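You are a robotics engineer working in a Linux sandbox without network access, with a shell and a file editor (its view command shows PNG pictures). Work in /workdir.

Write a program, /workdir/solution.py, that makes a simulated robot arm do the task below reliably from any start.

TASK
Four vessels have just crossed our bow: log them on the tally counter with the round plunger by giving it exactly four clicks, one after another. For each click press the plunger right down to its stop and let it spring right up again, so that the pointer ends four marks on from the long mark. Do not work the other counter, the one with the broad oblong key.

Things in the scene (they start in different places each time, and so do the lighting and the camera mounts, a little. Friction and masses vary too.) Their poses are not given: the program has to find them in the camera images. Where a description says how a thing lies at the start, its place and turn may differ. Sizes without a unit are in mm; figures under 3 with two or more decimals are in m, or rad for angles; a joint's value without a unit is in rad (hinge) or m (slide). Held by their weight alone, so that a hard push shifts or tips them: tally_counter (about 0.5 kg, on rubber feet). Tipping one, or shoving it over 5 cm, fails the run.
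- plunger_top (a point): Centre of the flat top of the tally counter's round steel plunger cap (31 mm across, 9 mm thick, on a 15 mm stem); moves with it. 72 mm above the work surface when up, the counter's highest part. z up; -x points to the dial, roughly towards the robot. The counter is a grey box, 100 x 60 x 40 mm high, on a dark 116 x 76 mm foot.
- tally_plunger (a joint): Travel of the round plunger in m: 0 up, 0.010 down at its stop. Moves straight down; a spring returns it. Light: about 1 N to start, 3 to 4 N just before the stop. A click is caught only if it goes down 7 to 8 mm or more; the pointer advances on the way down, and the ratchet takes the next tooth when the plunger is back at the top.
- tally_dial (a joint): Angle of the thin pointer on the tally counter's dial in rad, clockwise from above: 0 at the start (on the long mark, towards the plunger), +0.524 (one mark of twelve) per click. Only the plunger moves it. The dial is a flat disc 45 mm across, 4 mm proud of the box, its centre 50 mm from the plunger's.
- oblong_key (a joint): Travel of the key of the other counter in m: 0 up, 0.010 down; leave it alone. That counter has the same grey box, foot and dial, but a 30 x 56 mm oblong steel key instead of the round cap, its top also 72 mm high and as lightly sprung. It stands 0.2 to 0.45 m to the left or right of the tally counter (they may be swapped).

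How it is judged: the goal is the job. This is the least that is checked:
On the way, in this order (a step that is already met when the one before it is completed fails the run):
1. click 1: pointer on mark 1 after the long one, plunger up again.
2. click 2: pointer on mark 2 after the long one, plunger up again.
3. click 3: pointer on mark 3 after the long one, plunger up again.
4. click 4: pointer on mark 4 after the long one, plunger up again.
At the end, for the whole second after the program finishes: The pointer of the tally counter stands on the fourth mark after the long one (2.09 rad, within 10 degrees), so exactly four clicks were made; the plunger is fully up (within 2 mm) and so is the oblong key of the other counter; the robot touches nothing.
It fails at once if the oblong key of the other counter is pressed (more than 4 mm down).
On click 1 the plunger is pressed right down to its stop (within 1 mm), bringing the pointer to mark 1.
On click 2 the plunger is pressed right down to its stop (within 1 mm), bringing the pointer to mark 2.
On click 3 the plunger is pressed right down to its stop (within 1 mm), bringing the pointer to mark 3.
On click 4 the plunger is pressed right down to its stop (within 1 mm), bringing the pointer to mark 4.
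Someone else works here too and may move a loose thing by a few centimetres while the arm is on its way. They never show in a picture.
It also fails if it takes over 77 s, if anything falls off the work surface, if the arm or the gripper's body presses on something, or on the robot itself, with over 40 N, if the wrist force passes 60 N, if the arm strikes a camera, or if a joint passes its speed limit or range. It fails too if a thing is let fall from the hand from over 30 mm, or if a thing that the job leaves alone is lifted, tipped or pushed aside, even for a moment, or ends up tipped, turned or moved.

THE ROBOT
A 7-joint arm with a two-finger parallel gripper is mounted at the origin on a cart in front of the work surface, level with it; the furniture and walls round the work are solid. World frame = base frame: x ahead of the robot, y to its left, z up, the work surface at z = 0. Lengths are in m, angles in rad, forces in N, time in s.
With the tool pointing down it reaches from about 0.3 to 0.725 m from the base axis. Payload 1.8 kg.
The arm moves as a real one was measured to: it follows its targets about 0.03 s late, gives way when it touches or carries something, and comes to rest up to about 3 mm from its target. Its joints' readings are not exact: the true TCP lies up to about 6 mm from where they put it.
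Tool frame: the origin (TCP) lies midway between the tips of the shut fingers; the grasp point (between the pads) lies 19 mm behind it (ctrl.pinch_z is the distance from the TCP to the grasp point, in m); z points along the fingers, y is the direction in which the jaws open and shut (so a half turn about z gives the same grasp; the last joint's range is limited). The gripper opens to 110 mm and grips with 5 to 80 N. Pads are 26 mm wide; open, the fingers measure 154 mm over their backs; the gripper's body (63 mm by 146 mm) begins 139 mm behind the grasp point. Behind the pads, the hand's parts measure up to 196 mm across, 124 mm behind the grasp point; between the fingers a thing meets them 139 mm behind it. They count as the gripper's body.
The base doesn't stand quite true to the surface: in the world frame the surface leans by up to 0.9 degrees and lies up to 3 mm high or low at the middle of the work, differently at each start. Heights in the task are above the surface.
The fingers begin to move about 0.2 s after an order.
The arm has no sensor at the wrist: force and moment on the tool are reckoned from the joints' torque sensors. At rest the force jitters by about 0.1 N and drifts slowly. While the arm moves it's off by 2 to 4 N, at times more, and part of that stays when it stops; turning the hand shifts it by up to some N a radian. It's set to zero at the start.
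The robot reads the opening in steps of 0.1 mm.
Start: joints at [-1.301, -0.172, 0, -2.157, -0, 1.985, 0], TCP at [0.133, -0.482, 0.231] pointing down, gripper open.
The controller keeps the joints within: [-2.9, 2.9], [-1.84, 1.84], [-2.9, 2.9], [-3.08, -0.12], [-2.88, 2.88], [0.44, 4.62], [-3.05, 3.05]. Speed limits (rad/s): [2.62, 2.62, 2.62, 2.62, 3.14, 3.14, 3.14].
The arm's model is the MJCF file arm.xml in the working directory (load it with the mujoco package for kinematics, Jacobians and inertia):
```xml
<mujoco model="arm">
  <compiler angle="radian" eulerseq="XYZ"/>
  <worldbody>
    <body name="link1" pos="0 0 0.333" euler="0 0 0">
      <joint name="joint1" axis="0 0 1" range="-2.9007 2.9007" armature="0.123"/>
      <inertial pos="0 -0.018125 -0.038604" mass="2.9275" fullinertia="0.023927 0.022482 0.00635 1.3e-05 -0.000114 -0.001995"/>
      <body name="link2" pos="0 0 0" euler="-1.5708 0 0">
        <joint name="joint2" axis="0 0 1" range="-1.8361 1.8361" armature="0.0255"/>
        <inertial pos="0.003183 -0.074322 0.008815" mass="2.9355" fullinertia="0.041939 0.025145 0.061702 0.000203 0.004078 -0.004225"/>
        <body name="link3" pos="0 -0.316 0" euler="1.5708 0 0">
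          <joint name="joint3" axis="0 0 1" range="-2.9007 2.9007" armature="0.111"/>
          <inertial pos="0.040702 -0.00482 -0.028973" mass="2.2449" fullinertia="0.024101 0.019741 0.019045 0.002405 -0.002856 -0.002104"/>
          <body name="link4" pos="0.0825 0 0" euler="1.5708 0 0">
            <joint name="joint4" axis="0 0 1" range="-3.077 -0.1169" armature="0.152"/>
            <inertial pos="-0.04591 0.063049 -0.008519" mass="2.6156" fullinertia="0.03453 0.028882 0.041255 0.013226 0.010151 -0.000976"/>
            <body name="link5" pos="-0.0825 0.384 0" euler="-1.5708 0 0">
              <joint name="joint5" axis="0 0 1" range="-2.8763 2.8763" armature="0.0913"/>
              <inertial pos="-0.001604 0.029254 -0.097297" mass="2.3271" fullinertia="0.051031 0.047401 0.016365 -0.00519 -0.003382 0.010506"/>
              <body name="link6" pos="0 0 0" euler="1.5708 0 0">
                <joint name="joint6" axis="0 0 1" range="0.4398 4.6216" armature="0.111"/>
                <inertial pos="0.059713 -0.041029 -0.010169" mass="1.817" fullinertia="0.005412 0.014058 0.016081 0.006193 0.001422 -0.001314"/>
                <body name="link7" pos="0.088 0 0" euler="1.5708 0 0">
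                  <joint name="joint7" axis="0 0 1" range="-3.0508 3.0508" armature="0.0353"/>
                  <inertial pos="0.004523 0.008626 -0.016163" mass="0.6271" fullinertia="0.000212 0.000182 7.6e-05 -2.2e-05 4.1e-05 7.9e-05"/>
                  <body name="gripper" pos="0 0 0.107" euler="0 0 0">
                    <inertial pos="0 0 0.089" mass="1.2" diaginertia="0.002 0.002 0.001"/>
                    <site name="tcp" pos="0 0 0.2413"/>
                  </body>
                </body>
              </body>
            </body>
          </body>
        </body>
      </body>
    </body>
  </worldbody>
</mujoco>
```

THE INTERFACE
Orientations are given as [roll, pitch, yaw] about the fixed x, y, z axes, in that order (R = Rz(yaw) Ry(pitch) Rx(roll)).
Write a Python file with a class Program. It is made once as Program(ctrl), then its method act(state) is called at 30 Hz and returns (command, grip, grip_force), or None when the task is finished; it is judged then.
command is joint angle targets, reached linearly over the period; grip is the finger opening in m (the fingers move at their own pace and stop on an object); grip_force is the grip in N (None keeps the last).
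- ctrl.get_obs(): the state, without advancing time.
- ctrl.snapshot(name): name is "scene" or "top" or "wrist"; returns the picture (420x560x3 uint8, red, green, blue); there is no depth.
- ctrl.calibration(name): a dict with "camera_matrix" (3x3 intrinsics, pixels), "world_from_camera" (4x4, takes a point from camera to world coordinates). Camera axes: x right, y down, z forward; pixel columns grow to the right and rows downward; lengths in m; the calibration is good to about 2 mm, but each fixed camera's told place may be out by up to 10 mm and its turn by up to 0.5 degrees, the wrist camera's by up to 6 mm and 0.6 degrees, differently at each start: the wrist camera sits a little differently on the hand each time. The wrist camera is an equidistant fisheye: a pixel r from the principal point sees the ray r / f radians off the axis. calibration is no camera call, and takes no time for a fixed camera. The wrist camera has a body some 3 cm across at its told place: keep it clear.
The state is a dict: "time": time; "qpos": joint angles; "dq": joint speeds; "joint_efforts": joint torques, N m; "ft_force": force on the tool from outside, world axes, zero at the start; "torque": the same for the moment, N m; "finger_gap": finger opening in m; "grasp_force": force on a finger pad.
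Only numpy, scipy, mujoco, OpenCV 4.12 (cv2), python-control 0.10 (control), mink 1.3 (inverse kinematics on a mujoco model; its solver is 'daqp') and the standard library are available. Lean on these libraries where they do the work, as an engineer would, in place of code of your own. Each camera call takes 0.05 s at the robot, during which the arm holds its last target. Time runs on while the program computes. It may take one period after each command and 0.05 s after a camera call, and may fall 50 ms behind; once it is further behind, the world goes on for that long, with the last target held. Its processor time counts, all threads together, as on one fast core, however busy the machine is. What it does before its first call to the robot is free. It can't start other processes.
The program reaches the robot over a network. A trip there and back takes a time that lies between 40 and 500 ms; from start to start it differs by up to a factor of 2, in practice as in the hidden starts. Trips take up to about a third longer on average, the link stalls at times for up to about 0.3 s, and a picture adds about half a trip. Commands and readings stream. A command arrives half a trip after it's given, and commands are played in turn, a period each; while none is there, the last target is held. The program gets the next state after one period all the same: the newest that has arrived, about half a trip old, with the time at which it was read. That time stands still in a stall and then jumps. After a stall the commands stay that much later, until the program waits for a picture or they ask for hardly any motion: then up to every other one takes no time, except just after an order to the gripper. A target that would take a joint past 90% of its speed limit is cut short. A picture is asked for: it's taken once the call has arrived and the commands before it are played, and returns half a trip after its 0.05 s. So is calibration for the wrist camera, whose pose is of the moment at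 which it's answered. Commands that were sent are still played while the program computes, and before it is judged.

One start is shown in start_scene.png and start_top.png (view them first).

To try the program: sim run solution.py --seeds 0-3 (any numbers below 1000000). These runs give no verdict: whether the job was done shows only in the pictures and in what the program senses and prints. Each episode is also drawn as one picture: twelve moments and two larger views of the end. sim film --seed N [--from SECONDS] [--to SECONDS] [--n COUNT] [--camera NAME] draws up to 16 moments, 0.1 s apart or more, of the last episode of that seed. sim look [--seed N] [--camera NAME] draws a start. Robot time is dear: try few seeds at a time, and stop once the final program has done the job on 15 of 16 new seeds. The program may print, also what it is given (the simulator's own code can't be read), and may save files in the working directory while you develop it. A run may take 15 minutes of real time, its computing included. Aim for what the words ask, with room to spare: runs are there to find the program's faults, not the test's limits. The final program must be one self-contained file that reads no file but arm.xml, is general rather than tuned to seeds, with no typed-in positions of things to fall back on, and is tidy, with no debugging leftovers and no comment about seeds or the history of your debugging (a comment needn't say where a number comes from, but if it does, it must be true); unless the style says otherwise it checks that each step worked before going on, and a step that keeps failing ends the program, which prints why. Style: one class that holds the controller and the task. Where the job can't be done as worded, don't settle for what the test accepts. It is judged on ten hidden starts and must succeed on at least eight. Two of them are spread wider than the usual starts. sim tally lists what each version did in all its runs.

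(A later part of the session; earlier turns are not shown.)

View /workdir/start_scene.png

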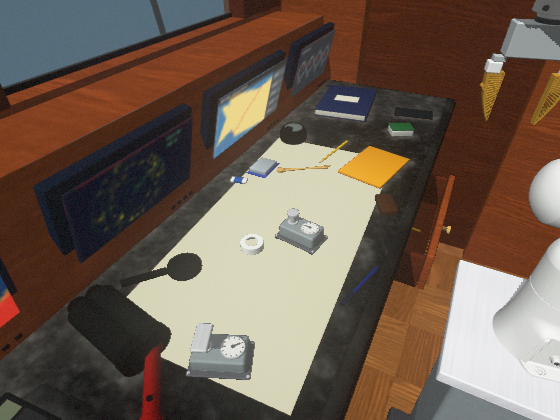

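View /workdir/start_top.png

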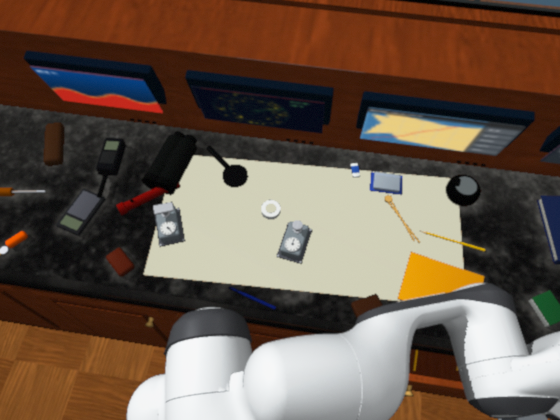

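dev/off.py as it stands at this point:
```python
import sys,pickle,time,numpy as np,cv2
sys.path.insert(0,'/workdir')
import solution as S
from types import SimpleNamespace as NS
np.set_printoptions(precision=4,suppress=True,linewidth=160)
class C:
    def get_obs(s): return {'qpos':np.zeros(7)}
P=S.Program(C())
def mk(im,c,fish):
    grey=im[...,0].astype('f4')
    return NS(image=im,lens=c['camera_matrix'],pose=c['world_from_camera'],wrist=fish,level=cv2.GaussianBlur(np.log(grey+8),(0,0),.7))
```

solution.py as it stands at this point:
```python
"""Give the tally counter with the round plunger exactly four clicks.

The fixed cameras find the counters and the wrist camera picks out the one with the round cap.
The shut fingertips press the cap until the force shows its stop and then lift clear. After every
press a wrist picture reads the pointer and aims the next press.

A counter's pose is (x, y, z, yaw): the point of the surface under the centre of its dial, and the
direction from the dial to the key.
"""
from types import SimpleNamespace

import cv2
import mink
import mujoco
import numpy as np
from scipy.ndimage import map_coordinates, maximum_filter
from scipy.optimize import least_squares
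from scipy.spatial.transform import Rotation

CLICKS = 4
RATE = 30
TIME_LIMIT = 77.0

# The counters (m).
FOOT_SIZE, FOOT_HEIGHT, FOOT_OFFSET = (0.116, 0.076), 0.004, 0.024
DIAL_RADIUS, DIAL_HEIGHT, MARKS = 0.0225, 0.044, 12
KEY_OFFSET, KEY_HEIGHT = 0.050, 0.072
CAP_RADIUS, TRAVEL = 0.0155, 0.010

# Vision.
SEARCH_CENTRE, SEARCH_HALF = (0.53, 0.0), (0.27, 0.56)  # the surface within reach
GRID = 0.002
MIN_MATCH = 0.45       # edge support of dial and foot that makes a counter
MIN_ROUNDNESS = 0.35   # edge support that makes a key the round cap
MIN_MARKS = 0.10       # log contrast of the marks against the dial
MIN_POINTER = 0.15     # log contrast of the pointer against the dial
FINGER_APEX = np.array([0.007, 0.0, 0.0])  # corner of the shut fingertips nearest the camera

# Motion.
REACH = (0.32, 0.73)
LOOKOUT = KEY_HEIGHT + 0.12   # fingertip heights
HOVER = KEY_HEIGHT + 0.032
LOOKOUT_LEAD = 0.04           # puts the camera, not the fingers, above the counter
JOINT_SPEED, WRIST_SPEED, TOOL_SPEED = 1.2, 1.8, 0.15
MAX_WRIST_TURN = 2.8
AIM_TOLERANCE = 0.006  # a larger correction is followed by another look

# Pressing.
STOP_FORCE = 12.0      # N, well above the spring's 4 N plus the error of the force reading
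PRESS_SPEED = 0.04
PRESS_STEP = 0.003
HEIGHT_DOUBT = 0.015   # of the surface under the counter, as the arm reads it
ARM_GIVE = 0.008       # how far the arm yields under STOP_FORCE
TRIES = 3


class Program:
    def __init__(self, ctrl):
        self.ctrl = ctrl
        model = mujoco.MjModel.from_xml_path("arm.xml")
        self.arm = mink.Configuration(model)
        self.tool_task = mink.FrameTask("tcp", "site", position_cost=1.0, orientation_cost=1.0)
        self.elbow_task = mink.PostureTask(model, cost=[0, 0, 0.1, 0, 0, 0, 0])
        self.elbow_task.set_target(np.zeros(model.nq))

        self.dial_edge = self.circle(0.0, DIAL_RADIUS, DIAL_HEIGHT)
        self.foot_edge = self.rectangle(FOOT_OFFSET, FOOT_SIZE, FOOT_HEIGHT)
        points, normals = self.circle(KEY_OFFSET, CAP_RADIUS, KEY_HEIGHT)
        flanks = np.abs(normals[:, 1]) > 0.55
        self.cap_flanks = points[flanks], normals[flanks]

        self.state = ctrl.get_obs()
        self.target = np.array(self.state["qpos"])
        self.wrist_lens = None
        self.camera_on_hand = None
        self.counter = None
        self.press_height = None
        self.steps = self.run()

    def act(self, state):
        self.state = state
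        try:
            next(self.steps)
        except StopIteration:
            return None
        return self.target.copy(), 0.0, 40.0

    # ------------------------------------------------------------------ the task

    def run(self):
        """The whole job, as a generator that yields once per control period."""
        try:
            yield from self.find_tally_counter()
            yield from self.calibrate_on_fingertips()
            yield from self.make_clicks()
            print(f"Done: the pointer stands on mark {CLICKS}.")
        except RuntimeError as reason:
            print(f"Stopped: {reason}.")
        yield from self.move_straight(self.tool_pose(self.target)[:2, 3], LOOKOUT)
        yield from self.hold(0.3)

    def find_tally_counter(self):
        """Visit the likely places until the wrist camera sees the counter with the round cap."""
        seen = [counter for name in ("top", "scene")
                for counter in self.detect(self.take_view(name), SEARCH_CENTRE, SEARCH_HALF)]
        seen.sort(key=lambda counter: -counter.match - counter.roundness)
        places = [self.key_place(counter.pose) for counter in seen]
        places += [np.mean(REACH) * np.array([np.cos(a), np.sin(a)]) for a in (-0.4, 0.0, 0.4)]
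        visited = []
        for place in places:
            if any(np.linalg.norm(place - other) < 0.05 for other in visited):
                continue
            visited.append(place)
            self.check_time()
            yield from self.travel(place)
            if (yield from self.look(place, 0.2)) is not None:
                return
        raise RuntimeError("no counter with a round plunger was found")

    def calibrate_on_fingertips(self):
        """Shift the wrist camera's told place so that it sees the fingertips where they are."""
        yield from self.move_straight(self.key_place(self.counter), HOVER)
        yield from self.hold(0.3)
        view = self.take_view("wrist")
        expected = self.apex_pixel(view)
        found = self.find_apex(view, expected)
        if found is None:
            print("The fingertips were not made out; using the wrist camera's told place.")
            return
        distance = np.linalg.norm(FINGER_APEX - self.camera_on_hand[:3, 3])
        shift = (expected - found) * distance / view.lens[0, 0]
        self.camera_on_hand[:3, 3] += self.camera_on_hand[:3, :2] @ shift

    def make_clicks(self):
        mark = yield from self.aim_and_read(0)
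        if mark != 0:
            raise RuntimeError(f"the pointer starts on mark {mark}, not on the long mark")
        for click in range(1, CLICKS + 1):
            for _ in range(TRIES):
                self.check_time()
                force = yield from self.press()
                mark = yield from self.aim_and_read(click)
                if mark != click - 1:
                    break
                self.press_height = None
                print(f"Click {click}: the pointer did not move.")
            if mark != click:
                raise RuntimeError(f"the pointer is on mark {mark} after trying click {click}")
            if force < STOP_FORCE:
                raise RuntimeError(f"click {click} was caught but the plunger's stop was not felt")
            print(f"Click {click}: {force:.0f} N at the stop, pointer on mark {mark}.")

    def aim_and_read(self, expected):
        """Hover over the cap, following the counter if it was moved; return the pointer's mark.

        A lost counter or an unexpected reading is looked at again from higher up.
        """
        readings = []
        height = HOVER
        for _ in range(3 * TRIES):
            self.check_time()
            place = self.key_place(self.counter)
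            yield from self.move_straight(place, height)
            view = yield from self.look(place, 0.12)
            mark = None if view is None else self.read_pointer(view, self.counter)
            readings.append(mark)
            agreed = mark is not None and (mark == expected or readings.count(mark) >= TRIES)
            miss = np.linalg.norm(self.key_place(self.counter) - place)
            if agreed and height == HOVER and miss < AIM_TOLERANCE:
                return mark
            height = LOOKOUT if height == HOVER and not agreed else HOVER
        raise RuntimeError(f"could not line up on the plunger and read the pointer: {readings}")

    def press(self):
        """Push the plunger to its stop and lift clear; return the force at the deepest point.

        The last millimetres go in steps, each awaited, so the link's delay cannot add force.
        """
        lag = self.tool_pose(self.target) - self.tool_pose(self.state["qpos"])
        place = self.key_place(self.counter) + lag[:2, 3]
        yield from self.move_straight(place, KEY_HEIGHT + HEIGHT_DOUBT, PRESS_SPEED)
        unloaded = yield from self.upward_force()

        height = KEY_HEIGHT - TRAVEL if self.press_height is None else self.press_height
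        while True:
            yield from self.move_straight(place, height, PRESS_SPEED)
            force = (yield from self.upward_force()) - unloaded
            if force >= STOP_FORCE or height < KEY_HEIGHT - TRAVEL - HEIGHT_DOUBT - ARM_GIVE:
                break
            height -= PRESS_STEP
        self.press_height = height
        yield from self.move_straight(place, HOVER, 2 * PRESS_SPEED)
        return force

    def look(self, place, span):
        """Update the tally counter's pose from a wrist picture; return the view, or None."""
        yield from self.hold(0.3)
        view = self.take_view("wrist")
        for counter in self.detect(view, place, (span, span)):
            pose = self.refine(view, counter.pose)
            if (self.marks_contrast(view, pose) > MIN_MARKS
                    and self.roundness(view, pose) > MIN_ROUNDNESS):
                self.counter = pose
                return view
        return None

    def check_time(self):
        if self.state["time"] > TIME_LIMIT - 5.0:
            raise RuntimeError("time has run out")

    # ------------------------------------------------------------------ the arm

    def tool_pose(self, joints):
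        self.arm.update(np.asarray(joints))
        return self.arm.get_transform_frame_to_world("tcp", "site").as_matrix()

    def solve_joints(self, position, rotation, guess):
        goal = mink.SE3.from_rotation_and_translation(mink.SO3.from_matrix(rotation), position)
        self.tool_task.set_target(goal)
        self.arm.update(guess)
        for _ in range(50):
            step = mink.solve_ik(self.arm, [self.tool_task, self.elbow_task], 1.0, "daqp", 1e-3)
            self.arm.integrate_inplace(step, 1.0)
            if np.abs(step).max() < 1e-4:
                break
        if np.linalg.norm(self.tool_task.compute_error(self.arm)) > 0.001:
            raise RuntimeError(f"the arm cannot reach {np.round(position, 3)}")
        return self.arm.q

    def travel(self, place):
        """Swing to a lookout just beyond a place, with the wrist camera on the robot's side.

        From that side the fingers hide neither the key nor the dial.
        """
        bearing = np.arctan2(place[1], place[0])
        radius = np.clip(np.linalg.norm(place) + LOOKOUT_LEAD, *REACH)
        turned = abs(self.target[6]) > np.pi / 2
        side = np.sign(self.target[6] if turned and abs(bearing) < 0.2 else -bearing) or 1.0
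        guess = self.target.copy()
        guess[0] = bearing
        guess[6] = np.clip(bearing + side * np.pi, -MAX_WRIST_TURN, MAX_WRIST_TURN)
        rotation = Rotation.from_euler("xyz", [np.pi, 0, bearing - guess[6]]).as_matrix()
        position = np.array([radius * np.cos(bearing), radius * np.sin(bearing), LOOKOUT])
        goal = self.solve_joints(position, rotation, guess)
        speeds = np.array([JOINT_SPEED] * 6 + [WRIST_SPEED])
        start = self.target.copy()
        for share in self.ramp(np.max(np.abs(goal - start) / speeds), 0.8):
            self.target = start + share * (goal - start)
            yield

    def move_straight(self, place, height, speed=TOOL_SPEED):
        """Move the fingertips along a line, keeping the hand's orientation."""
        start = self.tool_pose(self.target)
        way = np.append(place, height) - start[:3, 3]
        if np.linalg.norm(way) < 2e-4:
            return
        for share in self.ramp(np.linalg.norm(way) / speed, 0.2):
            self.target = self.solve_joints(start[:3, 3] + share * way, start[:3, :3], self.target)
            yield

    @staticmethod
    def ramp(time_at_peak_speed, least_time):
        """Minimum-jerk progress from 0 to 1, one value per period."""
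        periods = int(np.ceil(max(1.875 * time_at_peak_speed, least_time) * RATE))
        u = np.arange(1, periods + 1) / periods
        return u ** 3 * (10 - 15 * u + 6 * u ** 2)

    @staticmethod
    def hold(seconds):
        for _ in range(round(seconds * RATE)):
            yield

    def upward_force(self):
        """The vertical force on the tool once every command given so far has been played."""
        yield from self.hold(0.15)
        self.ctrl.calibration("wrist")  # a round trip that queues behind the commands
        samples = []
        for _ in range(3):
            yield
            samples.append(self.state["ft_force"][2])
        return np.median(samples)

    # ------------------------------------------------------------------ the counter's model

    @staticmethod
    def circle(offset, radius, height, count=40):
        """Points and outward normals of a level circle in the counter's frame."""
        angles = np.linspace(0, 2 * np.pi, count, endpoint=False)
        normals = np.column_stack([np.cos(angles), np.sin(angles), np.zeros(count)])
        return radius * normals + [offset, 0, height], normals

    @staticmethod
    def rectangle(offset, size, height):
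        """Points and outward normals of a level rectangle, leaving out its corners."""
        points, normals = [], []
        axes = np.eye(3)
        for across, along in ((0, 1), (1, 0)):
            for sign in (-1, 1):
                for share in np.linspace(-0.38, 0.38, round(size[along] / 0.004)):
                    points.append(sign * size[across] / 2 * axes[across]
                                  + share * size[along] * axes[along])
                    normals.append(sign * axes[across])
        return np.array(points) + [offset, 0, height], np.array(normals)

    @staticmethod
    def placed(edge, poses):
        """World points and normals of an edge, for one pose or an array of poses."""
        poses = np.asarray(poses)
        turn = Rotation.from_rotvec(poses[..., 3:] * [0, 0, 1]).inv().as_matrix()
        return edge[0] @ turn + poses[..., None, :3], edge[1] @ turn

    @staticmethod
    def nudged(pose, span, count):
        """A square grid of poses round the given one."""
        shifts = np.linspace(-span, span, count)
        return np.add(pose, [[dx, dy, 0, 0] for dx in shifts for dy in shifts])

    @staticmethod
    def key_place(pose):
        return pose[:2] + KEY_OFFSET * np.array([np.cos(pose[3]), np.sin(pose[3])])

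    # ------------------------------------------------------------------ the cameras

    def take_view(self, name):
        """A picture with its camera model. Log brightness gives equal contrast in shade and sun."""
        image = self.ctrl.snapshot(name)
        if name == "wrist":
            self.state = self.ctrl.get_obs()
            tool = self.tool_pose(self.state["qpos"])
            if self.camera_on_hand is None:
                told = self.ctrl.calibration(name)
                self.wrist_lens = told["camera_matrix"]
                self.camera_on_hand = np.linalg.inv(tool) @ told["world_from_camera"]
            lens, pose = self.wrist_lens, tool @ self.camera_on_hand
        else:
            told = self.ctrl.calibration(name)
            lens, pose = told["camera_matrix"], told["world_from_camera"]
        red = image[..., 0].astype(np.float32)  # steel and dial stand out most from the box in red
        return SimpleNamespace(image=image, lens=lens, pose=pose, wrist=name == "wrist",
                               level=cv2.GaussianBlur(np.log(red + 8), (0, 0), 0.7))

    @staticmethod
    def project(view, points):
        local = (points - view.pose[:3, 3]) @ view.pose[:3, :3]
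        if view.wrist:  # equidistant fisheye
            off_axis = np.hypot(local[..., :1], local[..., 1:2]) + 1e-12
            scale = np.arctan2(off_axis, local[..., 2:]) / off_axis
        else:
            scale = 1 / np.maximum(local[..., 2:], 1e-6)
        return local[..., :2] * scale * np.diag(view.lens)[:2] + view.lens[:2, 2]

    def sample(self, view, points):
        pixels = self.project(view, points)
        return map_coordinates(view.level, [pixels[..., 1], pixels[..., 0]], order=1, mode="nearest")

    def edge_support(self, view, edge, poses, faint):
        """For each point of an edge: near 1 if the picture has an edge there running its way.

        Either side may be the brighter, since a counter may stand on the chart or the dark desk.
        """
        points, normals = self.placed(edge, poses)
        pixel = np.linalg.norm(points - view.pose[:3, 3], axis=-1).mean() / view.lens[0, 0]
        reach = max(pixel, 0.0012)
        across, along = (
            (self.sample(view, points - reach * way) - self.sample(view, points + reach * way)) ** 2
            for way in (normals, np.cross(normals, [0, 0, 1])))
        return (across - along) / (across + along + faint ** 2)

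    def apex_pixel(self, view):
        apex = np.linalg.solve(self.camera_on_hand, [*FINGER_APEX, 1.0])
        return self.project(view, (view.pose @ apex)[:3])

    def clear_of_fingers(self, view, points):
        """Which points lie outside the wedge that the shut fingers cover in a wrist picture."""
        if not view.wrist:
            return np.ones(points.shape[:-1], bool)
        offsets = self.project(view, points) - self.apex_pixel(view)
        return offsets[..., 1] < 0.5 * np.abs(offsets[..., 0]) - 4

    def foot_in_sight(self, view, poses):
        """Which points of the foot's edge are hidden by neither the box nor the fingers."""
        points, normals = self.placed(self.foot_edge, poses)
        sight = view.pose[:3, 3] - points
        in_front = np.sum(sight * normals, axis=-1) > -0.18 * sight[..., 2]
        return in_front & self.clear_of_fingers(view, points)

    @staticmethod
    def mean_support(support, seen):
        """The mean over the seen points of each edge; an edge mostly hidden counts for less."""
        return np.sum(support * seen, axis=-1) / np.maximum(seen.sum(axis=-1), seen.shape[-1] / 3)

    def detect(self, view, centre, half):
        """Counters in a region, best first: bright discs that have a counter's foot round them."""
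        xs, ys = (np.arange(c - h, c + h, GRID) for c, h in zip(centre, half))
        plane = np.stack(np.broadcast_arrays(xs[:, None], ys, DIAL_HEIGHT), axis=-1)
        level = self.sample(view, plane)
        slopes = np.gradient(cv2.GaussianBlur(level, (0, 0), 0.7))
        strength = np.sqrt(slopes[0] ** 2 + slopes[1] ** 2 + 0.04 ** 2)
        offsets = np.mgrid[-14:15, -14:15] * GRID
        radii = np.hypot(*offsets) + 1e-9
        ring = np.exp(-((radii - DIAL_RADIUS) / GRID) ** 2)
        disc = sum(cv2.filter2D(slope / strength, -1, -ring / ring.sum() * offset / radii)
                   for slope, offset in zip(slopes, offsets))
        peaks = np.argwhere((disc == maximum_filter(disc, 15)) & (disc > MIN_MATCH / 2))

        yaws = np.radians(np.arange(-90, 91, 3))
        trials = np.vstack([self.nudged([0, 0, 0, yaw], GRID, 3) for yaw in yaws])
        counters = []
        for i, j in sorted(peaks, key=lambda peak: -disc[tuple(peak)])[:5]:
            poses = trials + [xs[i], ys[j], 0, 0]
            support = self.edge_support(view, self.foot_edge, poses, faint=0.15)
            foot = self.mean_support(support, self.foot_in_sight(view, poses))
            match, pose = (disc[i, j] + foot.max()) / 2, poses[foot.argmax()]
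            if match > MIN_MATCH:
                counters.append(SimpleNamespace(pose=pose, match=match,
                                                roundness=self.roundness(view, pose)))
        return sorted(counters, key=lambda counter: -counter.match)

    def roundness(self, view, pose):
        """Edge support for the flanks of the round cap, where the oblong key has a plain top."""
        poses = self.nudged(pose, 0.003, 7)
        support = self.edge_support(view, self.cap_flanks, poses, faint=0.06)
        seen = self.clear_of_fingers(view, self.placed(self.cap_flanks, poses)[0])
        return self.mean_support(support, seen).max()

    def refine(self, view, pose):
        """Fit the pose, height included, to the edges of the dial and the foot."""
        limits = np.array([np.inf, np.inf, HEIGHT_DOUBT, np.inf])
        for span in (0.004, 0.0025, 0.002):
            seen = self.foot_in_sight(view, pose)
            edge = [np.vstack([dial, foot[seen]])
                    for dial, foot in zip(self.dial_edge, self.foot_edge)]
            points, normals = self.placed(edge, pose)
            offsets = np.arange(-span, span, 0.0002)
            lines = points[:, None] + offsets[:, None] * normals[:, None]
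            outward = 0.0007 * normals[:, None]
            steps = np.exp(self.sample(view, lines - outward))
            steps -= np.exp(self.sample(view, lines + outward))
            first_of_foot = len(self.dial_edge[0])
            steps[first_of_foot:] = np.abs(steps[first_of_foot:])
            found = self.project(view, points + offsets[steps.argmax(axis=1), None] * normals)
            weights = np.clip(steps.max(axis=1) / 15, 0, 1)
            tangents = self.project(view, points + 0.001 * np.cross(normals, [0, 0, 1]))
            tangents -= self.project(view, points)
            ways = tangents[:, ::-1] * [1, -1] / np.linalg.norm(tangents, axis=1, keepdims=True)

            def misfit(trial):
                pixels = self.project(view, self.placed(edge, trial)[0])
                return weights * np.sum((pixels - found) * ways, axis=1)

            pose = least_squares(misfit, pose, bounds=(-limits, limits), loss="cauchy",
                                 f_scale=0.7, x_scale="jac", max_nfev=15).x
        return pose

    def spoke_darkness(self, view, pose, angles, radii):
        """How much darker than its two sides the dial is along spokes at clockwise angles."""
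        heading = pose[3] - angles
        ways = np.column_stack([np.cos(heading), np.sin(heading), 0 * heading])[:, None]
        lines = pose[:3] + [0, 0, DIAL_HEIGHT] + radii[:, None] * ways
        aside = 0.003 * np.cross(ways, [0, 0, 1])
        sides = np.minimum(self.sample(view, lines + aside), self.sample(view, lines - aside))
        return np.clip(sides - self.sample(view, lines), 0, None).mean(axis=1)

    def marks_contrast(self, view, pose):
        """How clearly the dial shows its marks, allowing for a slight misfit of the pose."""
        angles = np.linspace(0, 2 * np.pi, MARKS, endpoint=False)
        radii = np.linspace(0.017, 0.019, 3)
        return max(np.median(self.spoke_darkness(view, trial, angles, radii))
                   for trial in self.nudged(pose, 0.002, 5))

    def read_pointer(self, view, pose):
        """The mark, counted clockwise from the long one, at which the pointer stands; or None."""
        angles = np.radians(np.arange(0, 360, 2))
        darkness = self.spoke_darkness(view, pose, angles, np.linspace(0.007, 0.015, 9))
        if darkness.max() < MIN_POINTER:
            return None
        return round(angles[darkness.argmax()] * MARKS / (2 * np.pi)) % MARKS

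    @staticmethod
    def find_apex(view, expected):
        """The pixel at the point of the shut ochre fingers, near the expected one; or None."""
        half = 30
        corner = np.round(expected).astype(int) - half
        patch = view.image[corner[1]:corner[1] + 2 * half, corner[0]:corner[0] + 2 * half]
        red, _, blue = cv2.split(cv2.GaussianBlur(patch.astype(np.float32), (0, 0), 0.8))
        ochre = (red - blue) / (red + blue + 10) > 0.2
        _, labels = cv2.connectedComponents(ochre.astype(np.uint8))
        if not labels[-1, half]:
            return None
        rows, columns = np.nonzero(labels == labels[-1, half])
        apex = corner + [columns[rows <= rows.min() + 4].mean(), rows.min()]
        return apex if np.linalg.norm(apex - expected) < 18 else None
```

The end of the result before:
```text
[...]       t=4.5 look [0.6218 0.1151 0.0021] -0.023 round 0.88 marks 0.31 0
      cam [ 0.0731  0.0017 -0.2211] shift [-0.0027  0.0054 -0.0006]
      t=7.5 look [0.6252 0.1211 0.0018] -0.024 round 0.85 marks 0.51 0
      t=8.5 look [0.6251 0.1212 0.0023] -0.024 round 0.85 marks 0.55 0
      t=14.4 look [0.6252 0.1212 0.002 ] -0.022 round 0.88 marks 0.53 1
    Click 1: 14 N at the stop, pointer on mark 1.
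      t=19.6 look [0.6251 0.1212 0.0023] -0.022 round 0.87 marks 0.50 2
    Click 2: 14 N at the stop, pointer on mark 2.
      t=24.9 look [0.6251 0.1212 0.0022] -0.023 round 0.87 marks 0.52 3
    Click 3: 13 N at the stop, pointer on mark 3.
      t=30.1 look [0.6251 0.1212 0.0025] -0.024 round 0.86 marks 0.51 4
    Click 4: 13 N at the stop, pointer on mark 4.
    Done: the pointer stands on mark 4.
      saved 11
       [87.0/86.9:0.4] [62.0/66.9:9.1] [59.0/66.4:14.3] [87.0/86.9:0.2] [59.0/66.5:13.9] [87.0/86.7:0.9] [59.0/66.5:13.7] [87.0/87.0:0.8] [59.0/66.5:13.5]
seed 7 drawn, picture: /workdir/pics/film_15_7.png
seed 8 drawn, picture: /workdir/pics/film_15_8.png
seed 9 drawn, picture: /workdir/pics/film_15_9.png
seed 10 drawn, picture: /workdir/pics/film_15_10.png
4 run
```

```bash
cd /workdir; cat > dev/t5.py <<'E'
from off import *
p,l=pickle.load(open('data/p1.pkl','rb'))
cv2.imwrite('pics/z.png',cv2.resize((255*(p[0][0][220:310,160:390,::-1]/255.)**.7).astype('u1'),None,fx=6,fy=6,interpolation=cv2.INTER_NEAREST))
q0=np.array([-1.301,-.172,0,-2.157,0,1.985,0])
for r in (.33,.38,.5,.68,.73,.76,.78):
  for b in (-.8,-.3,0,.1,.7):
    P.target=q0.copy();pl=r*np.array([np.cos(b),np.sin(b)]);Q=[q0]
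    try:
        for _ in P.travel(pl):Q.append(P.target)
        zs=min(P.tool_pose(q)[2,3] for q in Q);n=len(Q)
        for h in (S.HOVER,.04,S.HOVER+.04,S.LOOKOUT):
            for _ in P.move_straight(pl,h):Q.append(P.target)
        e='ok'
    except RuntimeError as x:e=str(x)
    Q=np.array(Q);print(r,b,e,'zmin %.3f T %.1f'%(zs,n/30),(np.abs(np.diff(Q,axis=0)).max(0)*30).round(1),Q[-1].round(2))
E
python dev/t5.py
```

View /workdir/pics/z.png

```text
0.33 -0.8 ok zmin 0.192 T 2.5 [0.4 0.4 0.  0.4 0.  0.6 1.8] [-0.8  -0.7  -0.   -2.71 -0.    2.01  2.34]
0.33 -0.3 ok zmin 0.192 T 3.0 [0.6 0.4 0.  0.4 0.  0.6 1.8] [-0.3  -0.7  -0.   -2.71 -0.    2.01  2.8 ]
0.33 0 ok zmin 0.192 T 3.0 [0.8 0.4 0.  0.4 0.  0.6 1.8] [-0.   -0.7  -0.   -2.71 -0.    2.01  2.8 ]
0.33 0.1 ok zmin 0.192 T 3.0 [0.9 0.4 0.  0.4 0.  0.6 1.8] [ 0.1  -0.7  -0.   -2.71 -0.    2.01 -2.8 ]
0.33 0.7 ok zmin 0.192 T 3.2 [1.2 0.4 0.  0.4 0.  0.6 1.5] [ 0.7  -0.7  -0.   -2.71 -0.    2.01 -2.44]
0.38 -0.8 ok zmin 0.192 T 2.5 [0.4 0.4 0.  0.4 0.  0.5 1.8] [-0.8  -0.52 -0.   -2.58 -0.    2.06  2.34]
0.38 -0.3 ok zmin 0.192 T 3.0 [0.6 0.4 0.  0.4 0.  0.5 1.8] [-0.3  -0.52 -0.   -2.58 -0.    2.06  2.8 ]
0.38 0 ok zmin 0.192 T 3.0 [0.8 0.4 0.  0.4 0.  0.5 1.8] [-0.   -0.52 -0.   -2.58 -0.    2.06  2.8 ]
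0.38 0.1 ok zmin 0.192 T 3.0 [0.9 0.4 0.  0.4 0.  0.5 1.8] [ 0.1  -0.52 -0.   -2.58 -0.    2.06 -2.8 ]
0.38 0.7 ok zmin 0.192 T 3.2 [1.2 0.4 0.  0.4 0.  0.5 1.5] [ 0.7  -0.52 -0.   -2.58 -0.    2.06 -2.44]
0.5 -0.8 ok zmin 0.192 T 2.5 [0.4 0.3 0.  0.4 0.  0.4 1.8] [-0.8  -0.14  0.   -2.23 -0.    2.09  2.34]
0.5 -0.3 ok zmin 0.192 T 3.0 [0.6 0.3 0.  0.4 0.  0.4 1.8] [-0.3  -0.14  0.   -2.23 -0.    2.09  2.8 ]
0.5 0 ok zmin 0.192 T 3.0 [0.8 0.3 0.  0.4 0.  0.4 1.8] [-0.   -0.14  0.   -2.23 -0.    2.09  2.8 ]
0.5 0.1 ok zmin 0.192 T 3.0 [0.9 0.3 0.  0.4 0.  0.4 1.8] [ 0.1  -0.14  0.   -2.23 -0.    2.09 -2.8 ]
0.5 0.7 ok zmin 0.192 T 3.2 [1.2 0.3 0.  0.4 0.  0.4 1.5] [ 0.7  -0.14  0.   -2.23 -0.    2.09 -2.44]
0.68 -0.8 ok zmin 0.192 T 2.5 [0.4 0.6 0.  0.7 0.  0.4 1.8] [-0.8   0.41  0.   -1.5  -0.    1.91  2.34]
0.68 -0.3 ok zmin 0.192 T 3.0 [0.6 0.5 0.  0.6 0.  0.4 1.8] [-0.3   0.41  0.   -1.5  -0.    1.91  2.8 ]
0.68 0 ok zmin 0.192 T 3.0 [0.8 0.5 0.  0.6 0.  0.4 1.8] [ 0.    0.41  0.   -1.5  -0.    1.91  2.8 ]
0.68 0.1 ok zmin 0.192 T 3.0 [0.9 0.5 0.  0.6 0.  0.4 1.8] [ 0.1   0.41  0.   -1.5  -0.    1.91 -2.8 ]
0.68 0.7 ok zmin 0.192 T 3.2 [1.2 0.4 0.  0.6 0.  0.4 1.5] [ 0.7   0.41  0.   -1.5  -0.    1.91 -2.44]
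0.73 -0.8 ok zmin 0.192 T 2.5 [0.4 0.6 0.  0.7 0.  0.3 1.8] [-0.8   0.61  0.   -1.18 -0.    1.79  2.34]
0.73 -0.3 ok zmin 0.192 T 3.0 [0.6 0.5 0.  0.6 0.  0.3 1.8] [-0.3   0.61  0.   -1.18 -0.    1.79  2.8 ]
0.73 0 ok zmin 0.192 T 3.0 [0.8 0.5 0.  0.6 0.  0.3 1.8] [ 0.    0.61  0.   -1.18 -0.    1.79  2.8 ]
0.73 0.1 ok zmin 0.192 T 3.0 [0.9 0.5 0.  0.6 0.  0.3 1.8] [ 0.1   0.61  0.   -1.18 -0.    1.79 -2.8 ]
0.73 0.7 ok zmin 0.192 T 3.2 [1.2 0.5 0.  0.6 0.  0.3 1.5] [ 0.7   0.61  0.   -1.18 -0.    1.79 -2.44]
0.76 -0.8 ok zmin 0.192 T 2.5 [0.4 0.6 0.  0.7 0.  0.4 1.8] [-0.8   0.78  0.   -0.89 -0.    1.68  2.34]
0.76 -0.3 ok zmin 0.192 T 3.0 [0.6 0.5 0.  0.6 0.  0.4 1.8] [-0.3   0.78  0.   -0.89 -0.    1.68  2.8 ]
0.76 0 ok zmin 0.192 T 3.0 [0.8 0.5 0.  0.6 0.  0.4 1.8] [ 0.    0.78  0.   -0.89 -0.    1.68  2.8 ]
0.76 0.1 ok zmin 0.192 T 3.0 [0.9 0.5 0.  0.6 0.  0.4 1.8] [ 0.1   0.78  0.   -0.89 -0.    1.68 -2.8 ]
0.76 0.7 ok zmin 0.192 T 3.2 [1.2 0.5 0.  0.6 0.  0.4 1.5] [ 0.7   0.78  0.   -0.89 -0.    1.68 -2.44]
0.78 -0.8 the arm cannot reach [ 0.543 -0.56   0.186] zmin 0.192 T 2.5 [0.4 1.1 0.  2.2 0.  1.2 1.8] [-0.8   1.03  0.   -0.47 -0.    1.5   2.34]
0.78 -0.3 the arm cannot reach [ 0.745 -0.231  0.186] zmin 0.192 T 3.0 [0.6 1.1 0.  2.2 0.  1.2 1.8] [-0.3   1.03  0.   -0.47 -0.    1.5   2.8 ]
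0.78 0 the arm cannot reach [0.78  0.    0.186] zmin 0.192 T 3.0 [0.8 1.1 0.  2.2 0.  1.2 1.8] [ 0.    1.03  0.   -0.47 -0.    1.5   2.8 ]
0.78 0.1 the arm cannot reach [0.776 0.078 0.186] zmin 0.192 T 3.0 [0.9 1.1 0.  2.2 0.  1.2 1.8] [ 0.1   1.03  0.   -0.47 -0.    1.5  -2.8 ]
0.78 0.7 the arm cannot reach [0.597 0.502 0.186] zmin 0.192 T 3.2 [1.2 1.1 0.  2.2 0.  1.2 1.5] [ 0.7   1.03  0.   -0.47 -0.    1.5  -2.44]
```

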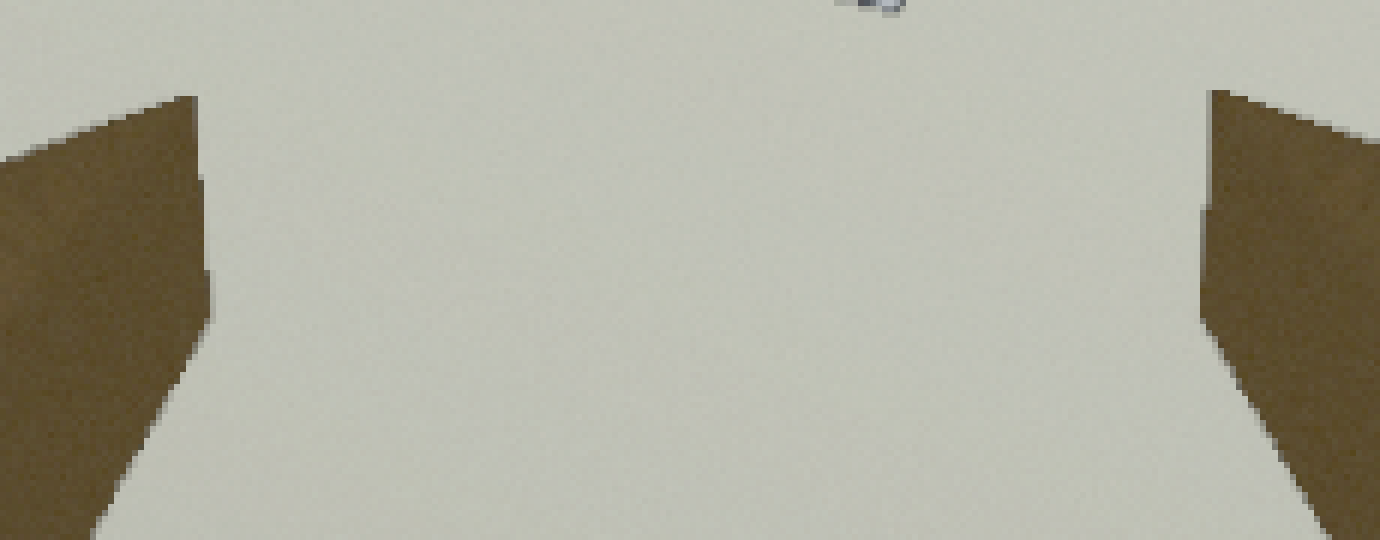

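```bash
cd /workdir; python - <<'E'
s=open('solution.py').read()
def rep(a,b):
    global s
    assert s.count(a)==1,a
    s=s.replace(a,b)
rep("np.array([0.007, 0.0, 0.0])","np.array([0.013, 0.0, 0.0])")
rep("HOVER = KEY_HEIGHT + 0.032\n","WITHDRAWN = KEY_HEIGHT + 0.07\nHOVER = KEY_HEIGHT + 0.032\n")
rep("[:2, 3], LOOKOUT)","[:2, 3], WITHDRAWN)")
rep('''            if (yield from self.look(place, 0.2)) is not None:
                return
''','''            if (yield from self.look(place, 0.2)) is not None:
                if np.linalg.norm(self.key_place(self.counter) - place) > SAME_PLACE:
                    yield from self.travel(self.key_place(self.counter))
                return
''')
rep("< 0.05 for other","< SAME_PLACE for other")
rep("GRID = 0.002\n","GRID = 0.002\nSAME_PLACE = 0.05\n")
rep('''        for counter in self.detect(view, place, (span, span)):
            pose = self.refine(view, counter.pose)
''','''        guesses = [counter.pose for counter in self.detect(view, place, (span, span))]
        if self.counter is not None:
            guesses.append(self.counter)
        for guess in guesses:
            pose = self.refine(view, guess)
''')
rep('''        if name == "wrist":
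            self.state = self.ctrl.get_obs()
            tool = self.tool_pose(self.state["qpos"])
            if self.camera_on_hand is None:
                told = self.ctrl.calibration(name)
                self.wrist_lens = told["camera_matrix"]
                self.camera_on_hand = np.linalg.inv(tool) @ told["world_from_camera"]
            lens, pose = self.wrist_lens, tool @ self.camera_on_hand
''','''        if name == "wrist":
            if self.camera_on_hand is None:
                told = self.ctrl.calibration(name)
                tool = self.tool_pose(self.ctrl.get_obs()["qpos"])
                self.wrist_lens = told["camera_matrix"]
                self.camera_on_hand = np.linalg.inv(tool) @ told["world_from_camera"]
            self.state = self.ctrl.get_obs()
            lens, pose = self.wrist_lens, self.tool_pose(self.state["qpos"]) @ self.camera_on_hand
''')
rep('''        """A picture with its camera model. Log brightness gives equal contrast in shade and sun."""''','''        """A picture with its camera model; `level` is log brightness, for contrast in shade too."""''')
open('solution.py','w').write(s)
E
python dev/mk.py
cat dev/rec.py > dev/faultA.py; cat >> dev/faultA.py <<'E'
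_Q=Program
class Program(_Q):
    n=0
    def detect(s,v,*a):
        r=super().detect(v,*a)
        if not v.wrist:
            r=[c for c in r if c.match>.7]
            for c in r: c.roundness=-c.roundness
        return r
    def calibrate_on_fingertips(s):
        s.counter=s.counter+[.025,-.035,0,.2]
        yield from super().calibrate_on_fingertips()
    def press(s):
        s.n+=1
        if s.n==2: s.counter=s.counter+[0.04*np.sin(s.counter[3]),-.04*np.cos(s.counter[3]),0,0]
        return (yield from super().press())
E
cat dev/rec.py > dev/faultB.py; cat >> dev/faultB.py <<'E'
_Q=Program
class Program(_Q):
    def detect(s,v,*a):
        return super().detect(v,*a) if v.wrist else []
E
sim run dev/faultA.py --seeds 11-12; sim run dev/faultB.py --seeds 13
```

```text
seed 11: ran (61.83 s, 1.79 s of it while the program computed)
  peaks (forces smoothed over 0.04 s; joint_speed as a share of its limit): {'wrist_N': 16.95, 'joint_speed': 0.57}
  printed:
      t=5.2 look: none
      t=7.0 look [ 0.6559  0.0622 -0.0011] -0.56 round 0.91 marks 0.29 0
      cam [ 0.0731  0.0017 -0.2211] shift [ 0.0047 -0.0017  0.0011]
      t=9.9 look [ 0.6526  0.0581 -0.0038] -0.558 round 0.90 marks 0.58 0
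      t=11.4 look [ 0.6524  0.0592 -0.007 ] -0.558 round 0.91 marks 0.48 0
      t=18.7 look [ 0.6522  0.0592 -0.0075] -0.56 round 0.97 marks 0.47 1
    Click 1: 14 N at the stop, pointer on mark 1.
      t=30.9 look: none
      t=33.0 look [ 0.6525  0.0595 -0.0082] -0.559 round 0.94 marks 0.29 1
      t=35.3 look [ 0.6524  0.0595 -0.0073] -0.557 round 0.93 marks 0.52 1
      t=37.4 look [ 0.6526  0.0588 -0.0034] -0.554 round 0.89 marks 0.33 1
      t=39.5 look [ 0.6523  0.0595 -0.0074] -0.557 round 0.91 marks 0.49 1
    Click 2: the pointer did not move.
      t=46.6 look [ 0.6524  0.0595 -0.0075] -0.556 round 0.96 marks 0.49 2
    Click 2: 12 N at the stop, pointer on mark 2.
      t=53.2 look [ 0.6524  0.0594 -0.0068] -0.557 round 0.91 marks 0.49 3
    Click 3: 17 N at the stop, pointer on mark 3.
      t=59.2 look [ 0.6523  0.0594 -0.0069] -0.557 round 0.94 marks 0.54 4
    Click 4: 15 N at the stop, pointer on mark 4.
    Done: the pointer stands on mark 4.
      saved 15
       [87.0/87.0:0.7] [62.0/63.7:5.8] [59.0/63.3:9.9] [56.0/62.8:14.4] [87.0/86.4:1.6] [56.0/56.3:1.4] [53.0/52.3:1.7] [50.0/49.6:0.5] [47.0/46.5:2.5] [44.0/43.5:1.3] [41.0/40.9:2.6] [38.0/38.4:2.8] [87.0/86.9:1.8] [62.0/63.7:4.8] [59.0/63.2:9.6] [56.0/62.8:14.1] [87.0/86.9:1.3] [56.0/62.8:13.1] [53.0/62.4:18.0] [87.0/86.9:1.9] [53.0/62.4:17.1]
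seed 12: ran (62.98 s, 1.58 s of it while the program computed)
  peaks (forces smoothed over 0.04 s; joint_speed as a share of its limit): {'wrist_N': 15.37, 'joint_speed': 0.65}
  printed:
      t=5.5 look: none
      t=12.3 look [0.5337 0.2603 0.0069] 0.097 round 0.75 marks 0.26 0
      cam [ 0.0731  0.0017 -0.2211] shift [0.0004 0.0017 0.0001]
      t=15.6 look [0.5326 0.2623 0.    ] 0.087 round 0.80 marks 0.56 0
      t=17.1 look [0.5329 0.263  0.0052] 0.098 round 0.80 marks 0.45 0
      t=24.3 look [0.5329 0.2629 0.0051] 0.097 round 0.75 marks 0.45 1
    Click 1: 15 N at the stop, pointer on mark 1.
      t=37.0 look [0.5329 0.2624 0.0006] 0.087 round 0.77 marks 0.57 1
      t=39.2 look [0.5333 0.2617 0.0047] 0.095 round 0.71 marks 0.33 1
      t=41.4 look [0.533  0.2629 0.0052] 0.096 round 0.79 marks 0.48 1
    Click 2: the pointer did not move.
      t=48.6 look [0.5329 0.2629 0.0049] 0.095 round 0.90 marks 0.47 2
    Click 2: 14 N at the stop, pointer on mark 2.
      t=54.5 look [0.533  0.2629 0.0053] 0.096 round 0.76 marks 0.47 3
    Click 3: 15 N at the stop, pointer on mark 3.
      t=60.3 look [0.5329 0.2629 0.0052] 0.097 round 0.72 marks 0.46 4
    Click 4: 14 N at the stop, pointer on mark 4.
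    Done: the pointer stands on mark 4.
      saved 16
       [87.0/87.1:1.2] [62.0/64.7:7.1] [59.0/64.3:11.1] [56.0/63.9:15.8] [87.0/86.5:0.8] [56.0/56.3:1.6] [53.0/52.4:0.8] [50.0/49.6:1.0] [47.0/46.6:1.0] [44.0/43.6:0.6] [41.0/40.6:0.1] [38.0/37.6:1.2] [87.0/87.1:1.2] [62.0/64.7:6.7] [59.0/64.3:10.7] [56.0/63.9:15.5] [87.0/86.9:0.2] [56.0/63.9:15.5] [87.0/86.9:1.2] [56.0/63.9:15.7]
seed 11 drawn, picture: /workdir/pics/film_17_11.png
seed 12 drawn, picture: /workdir/pics/film_17_12.png
2 run
seed 13: ran (38.04 s, 1.0 s of it while the program computed)
  peaks (forces smoothed over 0.04 s; joint_speed as a share of its limit): {'wrist_N': 16.42, 'joint_speed': 0.57}
  printed:
      t=4.6 look [ 0.5707 -0.0712  0.002 ] -0.067 round 0.59 marks 0.28 0
      cam [ 0.0731  0.0017 -0.2211] shift [ 0.001  -0.0028  0.0002]
      t=8.3 look: none
      t=10.3 look [ 0.5698 -0.0737  0.0055] -0.056 round 0.61 marks 0.27 0
      t=12.3 look [ 0.5705 -0.0734  0.001 ] -0.058 round 0.39 marks 0.33 0
      t=19.0 look [ 0.5704 -0.0734  0.001 ] -0.058 round 0.39 marks 0.35 1
    Click 1: 15 N at the stop, pointer on mark 1.
      t=24.7 look [ 0.5703 -0.0734  0.0007] -0.058 round 0.39 marks 0.35 2
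    Click 2: 16 N at the stop, pointer on mark 2.
      t=30.0 look [ 0.5704 -0.0733  0.0017] -0.056 round 0.40 marks 0.37 3
    Click 3: 16 N at the stop, pointer on mark 3.
      t=35.5 look [ 0.5704 -0.0733  0.001 ] -0.057 round 0.40 marks 0.36 4
    Click 4: 15 N at the stop, pointer on mark 4.
    Done: the pointer stands on mark 4.
      saved 17
       [87.0/86.9:1.9] [62.0/65.1:7.9] [59.0/64.7:11.8] [56.0/64.2:16.9] [87.0/86.9:1.4] [56.0/64.3:17.5] [87.0/87.0:1.7] [56.0/64.3:17.9] [87.0/87.2:1.5] [56.0/64.3:16.8]
seed 13 drawn, picture: /workdir/pics/film_18_13.png
1 run
```

```bash
cd /workdir; python dev/t4.py 13 | cut -c1-95 | grep -v -E 'top|scene'; python -c "
import cv2,numpy as np,pickle
o=[]
for k,i in ((17,2),(17,4),(17,6),(15,2),(16,2),(12,4)):
    w=pickle.load(open(f'data/r{k:03d}.pkl','rb'))['views'][i]
    o.append(cv2.resize((255*(w['im'][110:260,205:355,::-1]/255.)**.7).astype('u1'),None,fx=3,fy=3,interpolation=cv2.INTER_CUBIC))
cv2.imwrite('pics/z.png',np.vstack([np.hstack(o[:3]),np.hstack(o[3:])]))"
```

View /workdir/pics/z.png

```text
data/r015.pkl
   z0.19 [ 0.6086 -0.219  -0.0076] m0.94 r0.04 k0.37 p5(150 0.55/0.13) | dark [ 0.9  1.4 -7.4] 
   z0.19 [ 0.6559  0.0622 -0.0011] m0.92 r0.92 k0.29 p0(0 0.65/0.01) | dark [nan nan nan] NONE
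   z0.10 [ 0.6526  0.0581 -0.0038] m0.84 r0.90 k0.58 p0(358 0.81/0.02) | dark [-0.1  2.3 -4.6] 
   z0.10 [ 0.6524  0.0592 -0.0071] m0.90 r0.91 k0.48 p0(358 0.77/0.02) | dark [ 0.9  1.5 -6.2] 
   z0.10 [ 0.6521  0.0592 -0.0076] m0.91 r0.97 k0.47 p1(26 0.70/0.16) | dark [ 1.2  1.7 -6.1] m
   z0.10 [ 0.6527  0.0595 -0.0062] m0.89 r0.00 k0.50 p1(26 0.60/0.21) | dark [ 1.   1.7 -6.8] m
   z0.19 [ 0.6526  0.0587 -0.004 ] m0.91 r0.92 k0.30 p1(28 0.50/0.11) | dark [  1.6   3.3 -11. 
   z0.10 [ 0.6524  0.0595 -0.0073] m0.89 r0.93 k0.53 p1(28 0.62/0.16) | dark [ 1.3  2.1 -5.7] m
   z0.19 [ 0.6522  0.0595 -0.0095] m0.90 r0.92 k0.31 p1(28 0.53/0.11) | dark [ 1.3  1.7 -5.5] m
   z0.10 [ 0.6523  0.0595 -0.0075] m0.89 r0.92 k0.48 p1(28 0.63/0.14) | dark [ 0.8  1.1 -6.1] m
   z0.10 [ 0.6524  0.0595 -0.0074] m0.91 r0.96 k0.49 p2(58 0.67/0.15) | dark [ 0.9  1.6 -5.1] m
   z0.10 [ 0.6524  0.0593 -0.0066] m0.91 r0.91 k0.49 p3(88 0.73/0.18) | dark [ 1.1  1.7 -7.2] m
   z0.10 [ 0.6524  0.0594 -0.0069] m0.91 r0.94 k0.54 p4(120 0.76/0.17) | dark [ 1.1  1.8 -5.7] 
data/r016.pkl
   z0.19 [ 0.657  -0.0657  0.0106] m0.77 r0.04 k0.34 p5(156 0.55/0.11) | dark [ -1.5   0.5 -25.
   z0.19 [0.5337 0.2603 0.0069] m0.80 r0.75 k0.26 p0(358 0.63/0.02) | dark [ -0.6  -1.4 -19.1] 
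   z0.10 [0.5326 0.2623 0.    ] m0.90 r0.80 k0.56 p0(354 0.82/0.02) | dark [  0.1   0.7 -12.2] 
   z0.10 [0.5329 0.263  0.0052] m0.90 r0.80 k0.45 p0(358 0.83/0.02) | dark [  1.   -0.4 -14.4] 
   z0.10 [0.5329 0.2629 0.0051] m0.89 r0.74 k0.45 p1(26 0.69/0.22) | dark [  0.9  -0.1 -13.2] m
   z0.10 [0.5329 0.2624 0.0006] m0.92 r0.77 k0.57 p1(22 0.73/0.19) | dark [ 0.7  2.1 -8.1] m0.6
   z0.19 [0.5334 0.2617 0.0047] m0.90 r0.71 k0.33 p1(26 0.57/0.18) | dark [  1.2  -0.1 -19. ] m
   z0.10 [0.533  0.2629 0.0052] m0.90 r0.78 k0.48 p1(26 0.65/0.24) | dark [  1.    0.1 -15. ] m
   z0.10 [0.5329 0.2629 0.0048] m0.89 r0.90 k0.47 p2(58 0.68/0.23) | dark [  1.   -0.2 -13.7] m
   z0.10 [0.533  0.2629 0.0052] m0.89 r0.76 k0.47 p3(92 0.68/0.25) | dark [  0.9   0.3 -14.5] m
   z0.10 [0.533  0.2629 0.0053] m0.88 r0.70 k0.47 p4(122 0.68/0.24) | dark [  0.9   0.1 -13.8] 
data/r017.pkl
   z0.19 [nan nan nan] NONE | dark [nan nan nan] NONE
   z0.10 [ 0.5704 -0.0733  0.001 ] m0.75 r0.33 k0.34 p0(356 0.61/0.02) | dark [ 1.2  0.8 -8.1] 
   z0.19 [ 0.5698 -0.0737  0.0056] m0.81 r0.61 k0.27 p0(0 0.46/0.06) | dark [  1.3   0.5 -15.9]
   z0.10 [ 0.5705 -0.0734  0.001 ] m0.76 r0.40 k0.33 p0(356 0.62/0.02) | dark [ 1.1  0.9 -6.9] 
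   z0.10 [ 0.5704 -0.0734  0.0008] m0.76 r0.39 k0.35 p1(22 0.56/0.08) | dark [ 1.2  0.9 -7.6] m
   z0.10 [ 0.5703 -0.0734  0.0007] m0.76 r0.39 k0.35 p2(50 0.50/0.07) | dark [ 1.3  1.  -6.8] m
   z0.10 [ 0.5704 -0.0733  0.0016] m0.76 r0.41 k0.37 p3(84 0.45/0.09) | dark [ 1.2  0.9 -8. ] m
   z0.10 [ 0.5704 -0.0733  0.001 ] m0.76 r0.40 k0.36 p4(116 0.44/0.09) | dark [ 1.2  0.9 -7.8]
```

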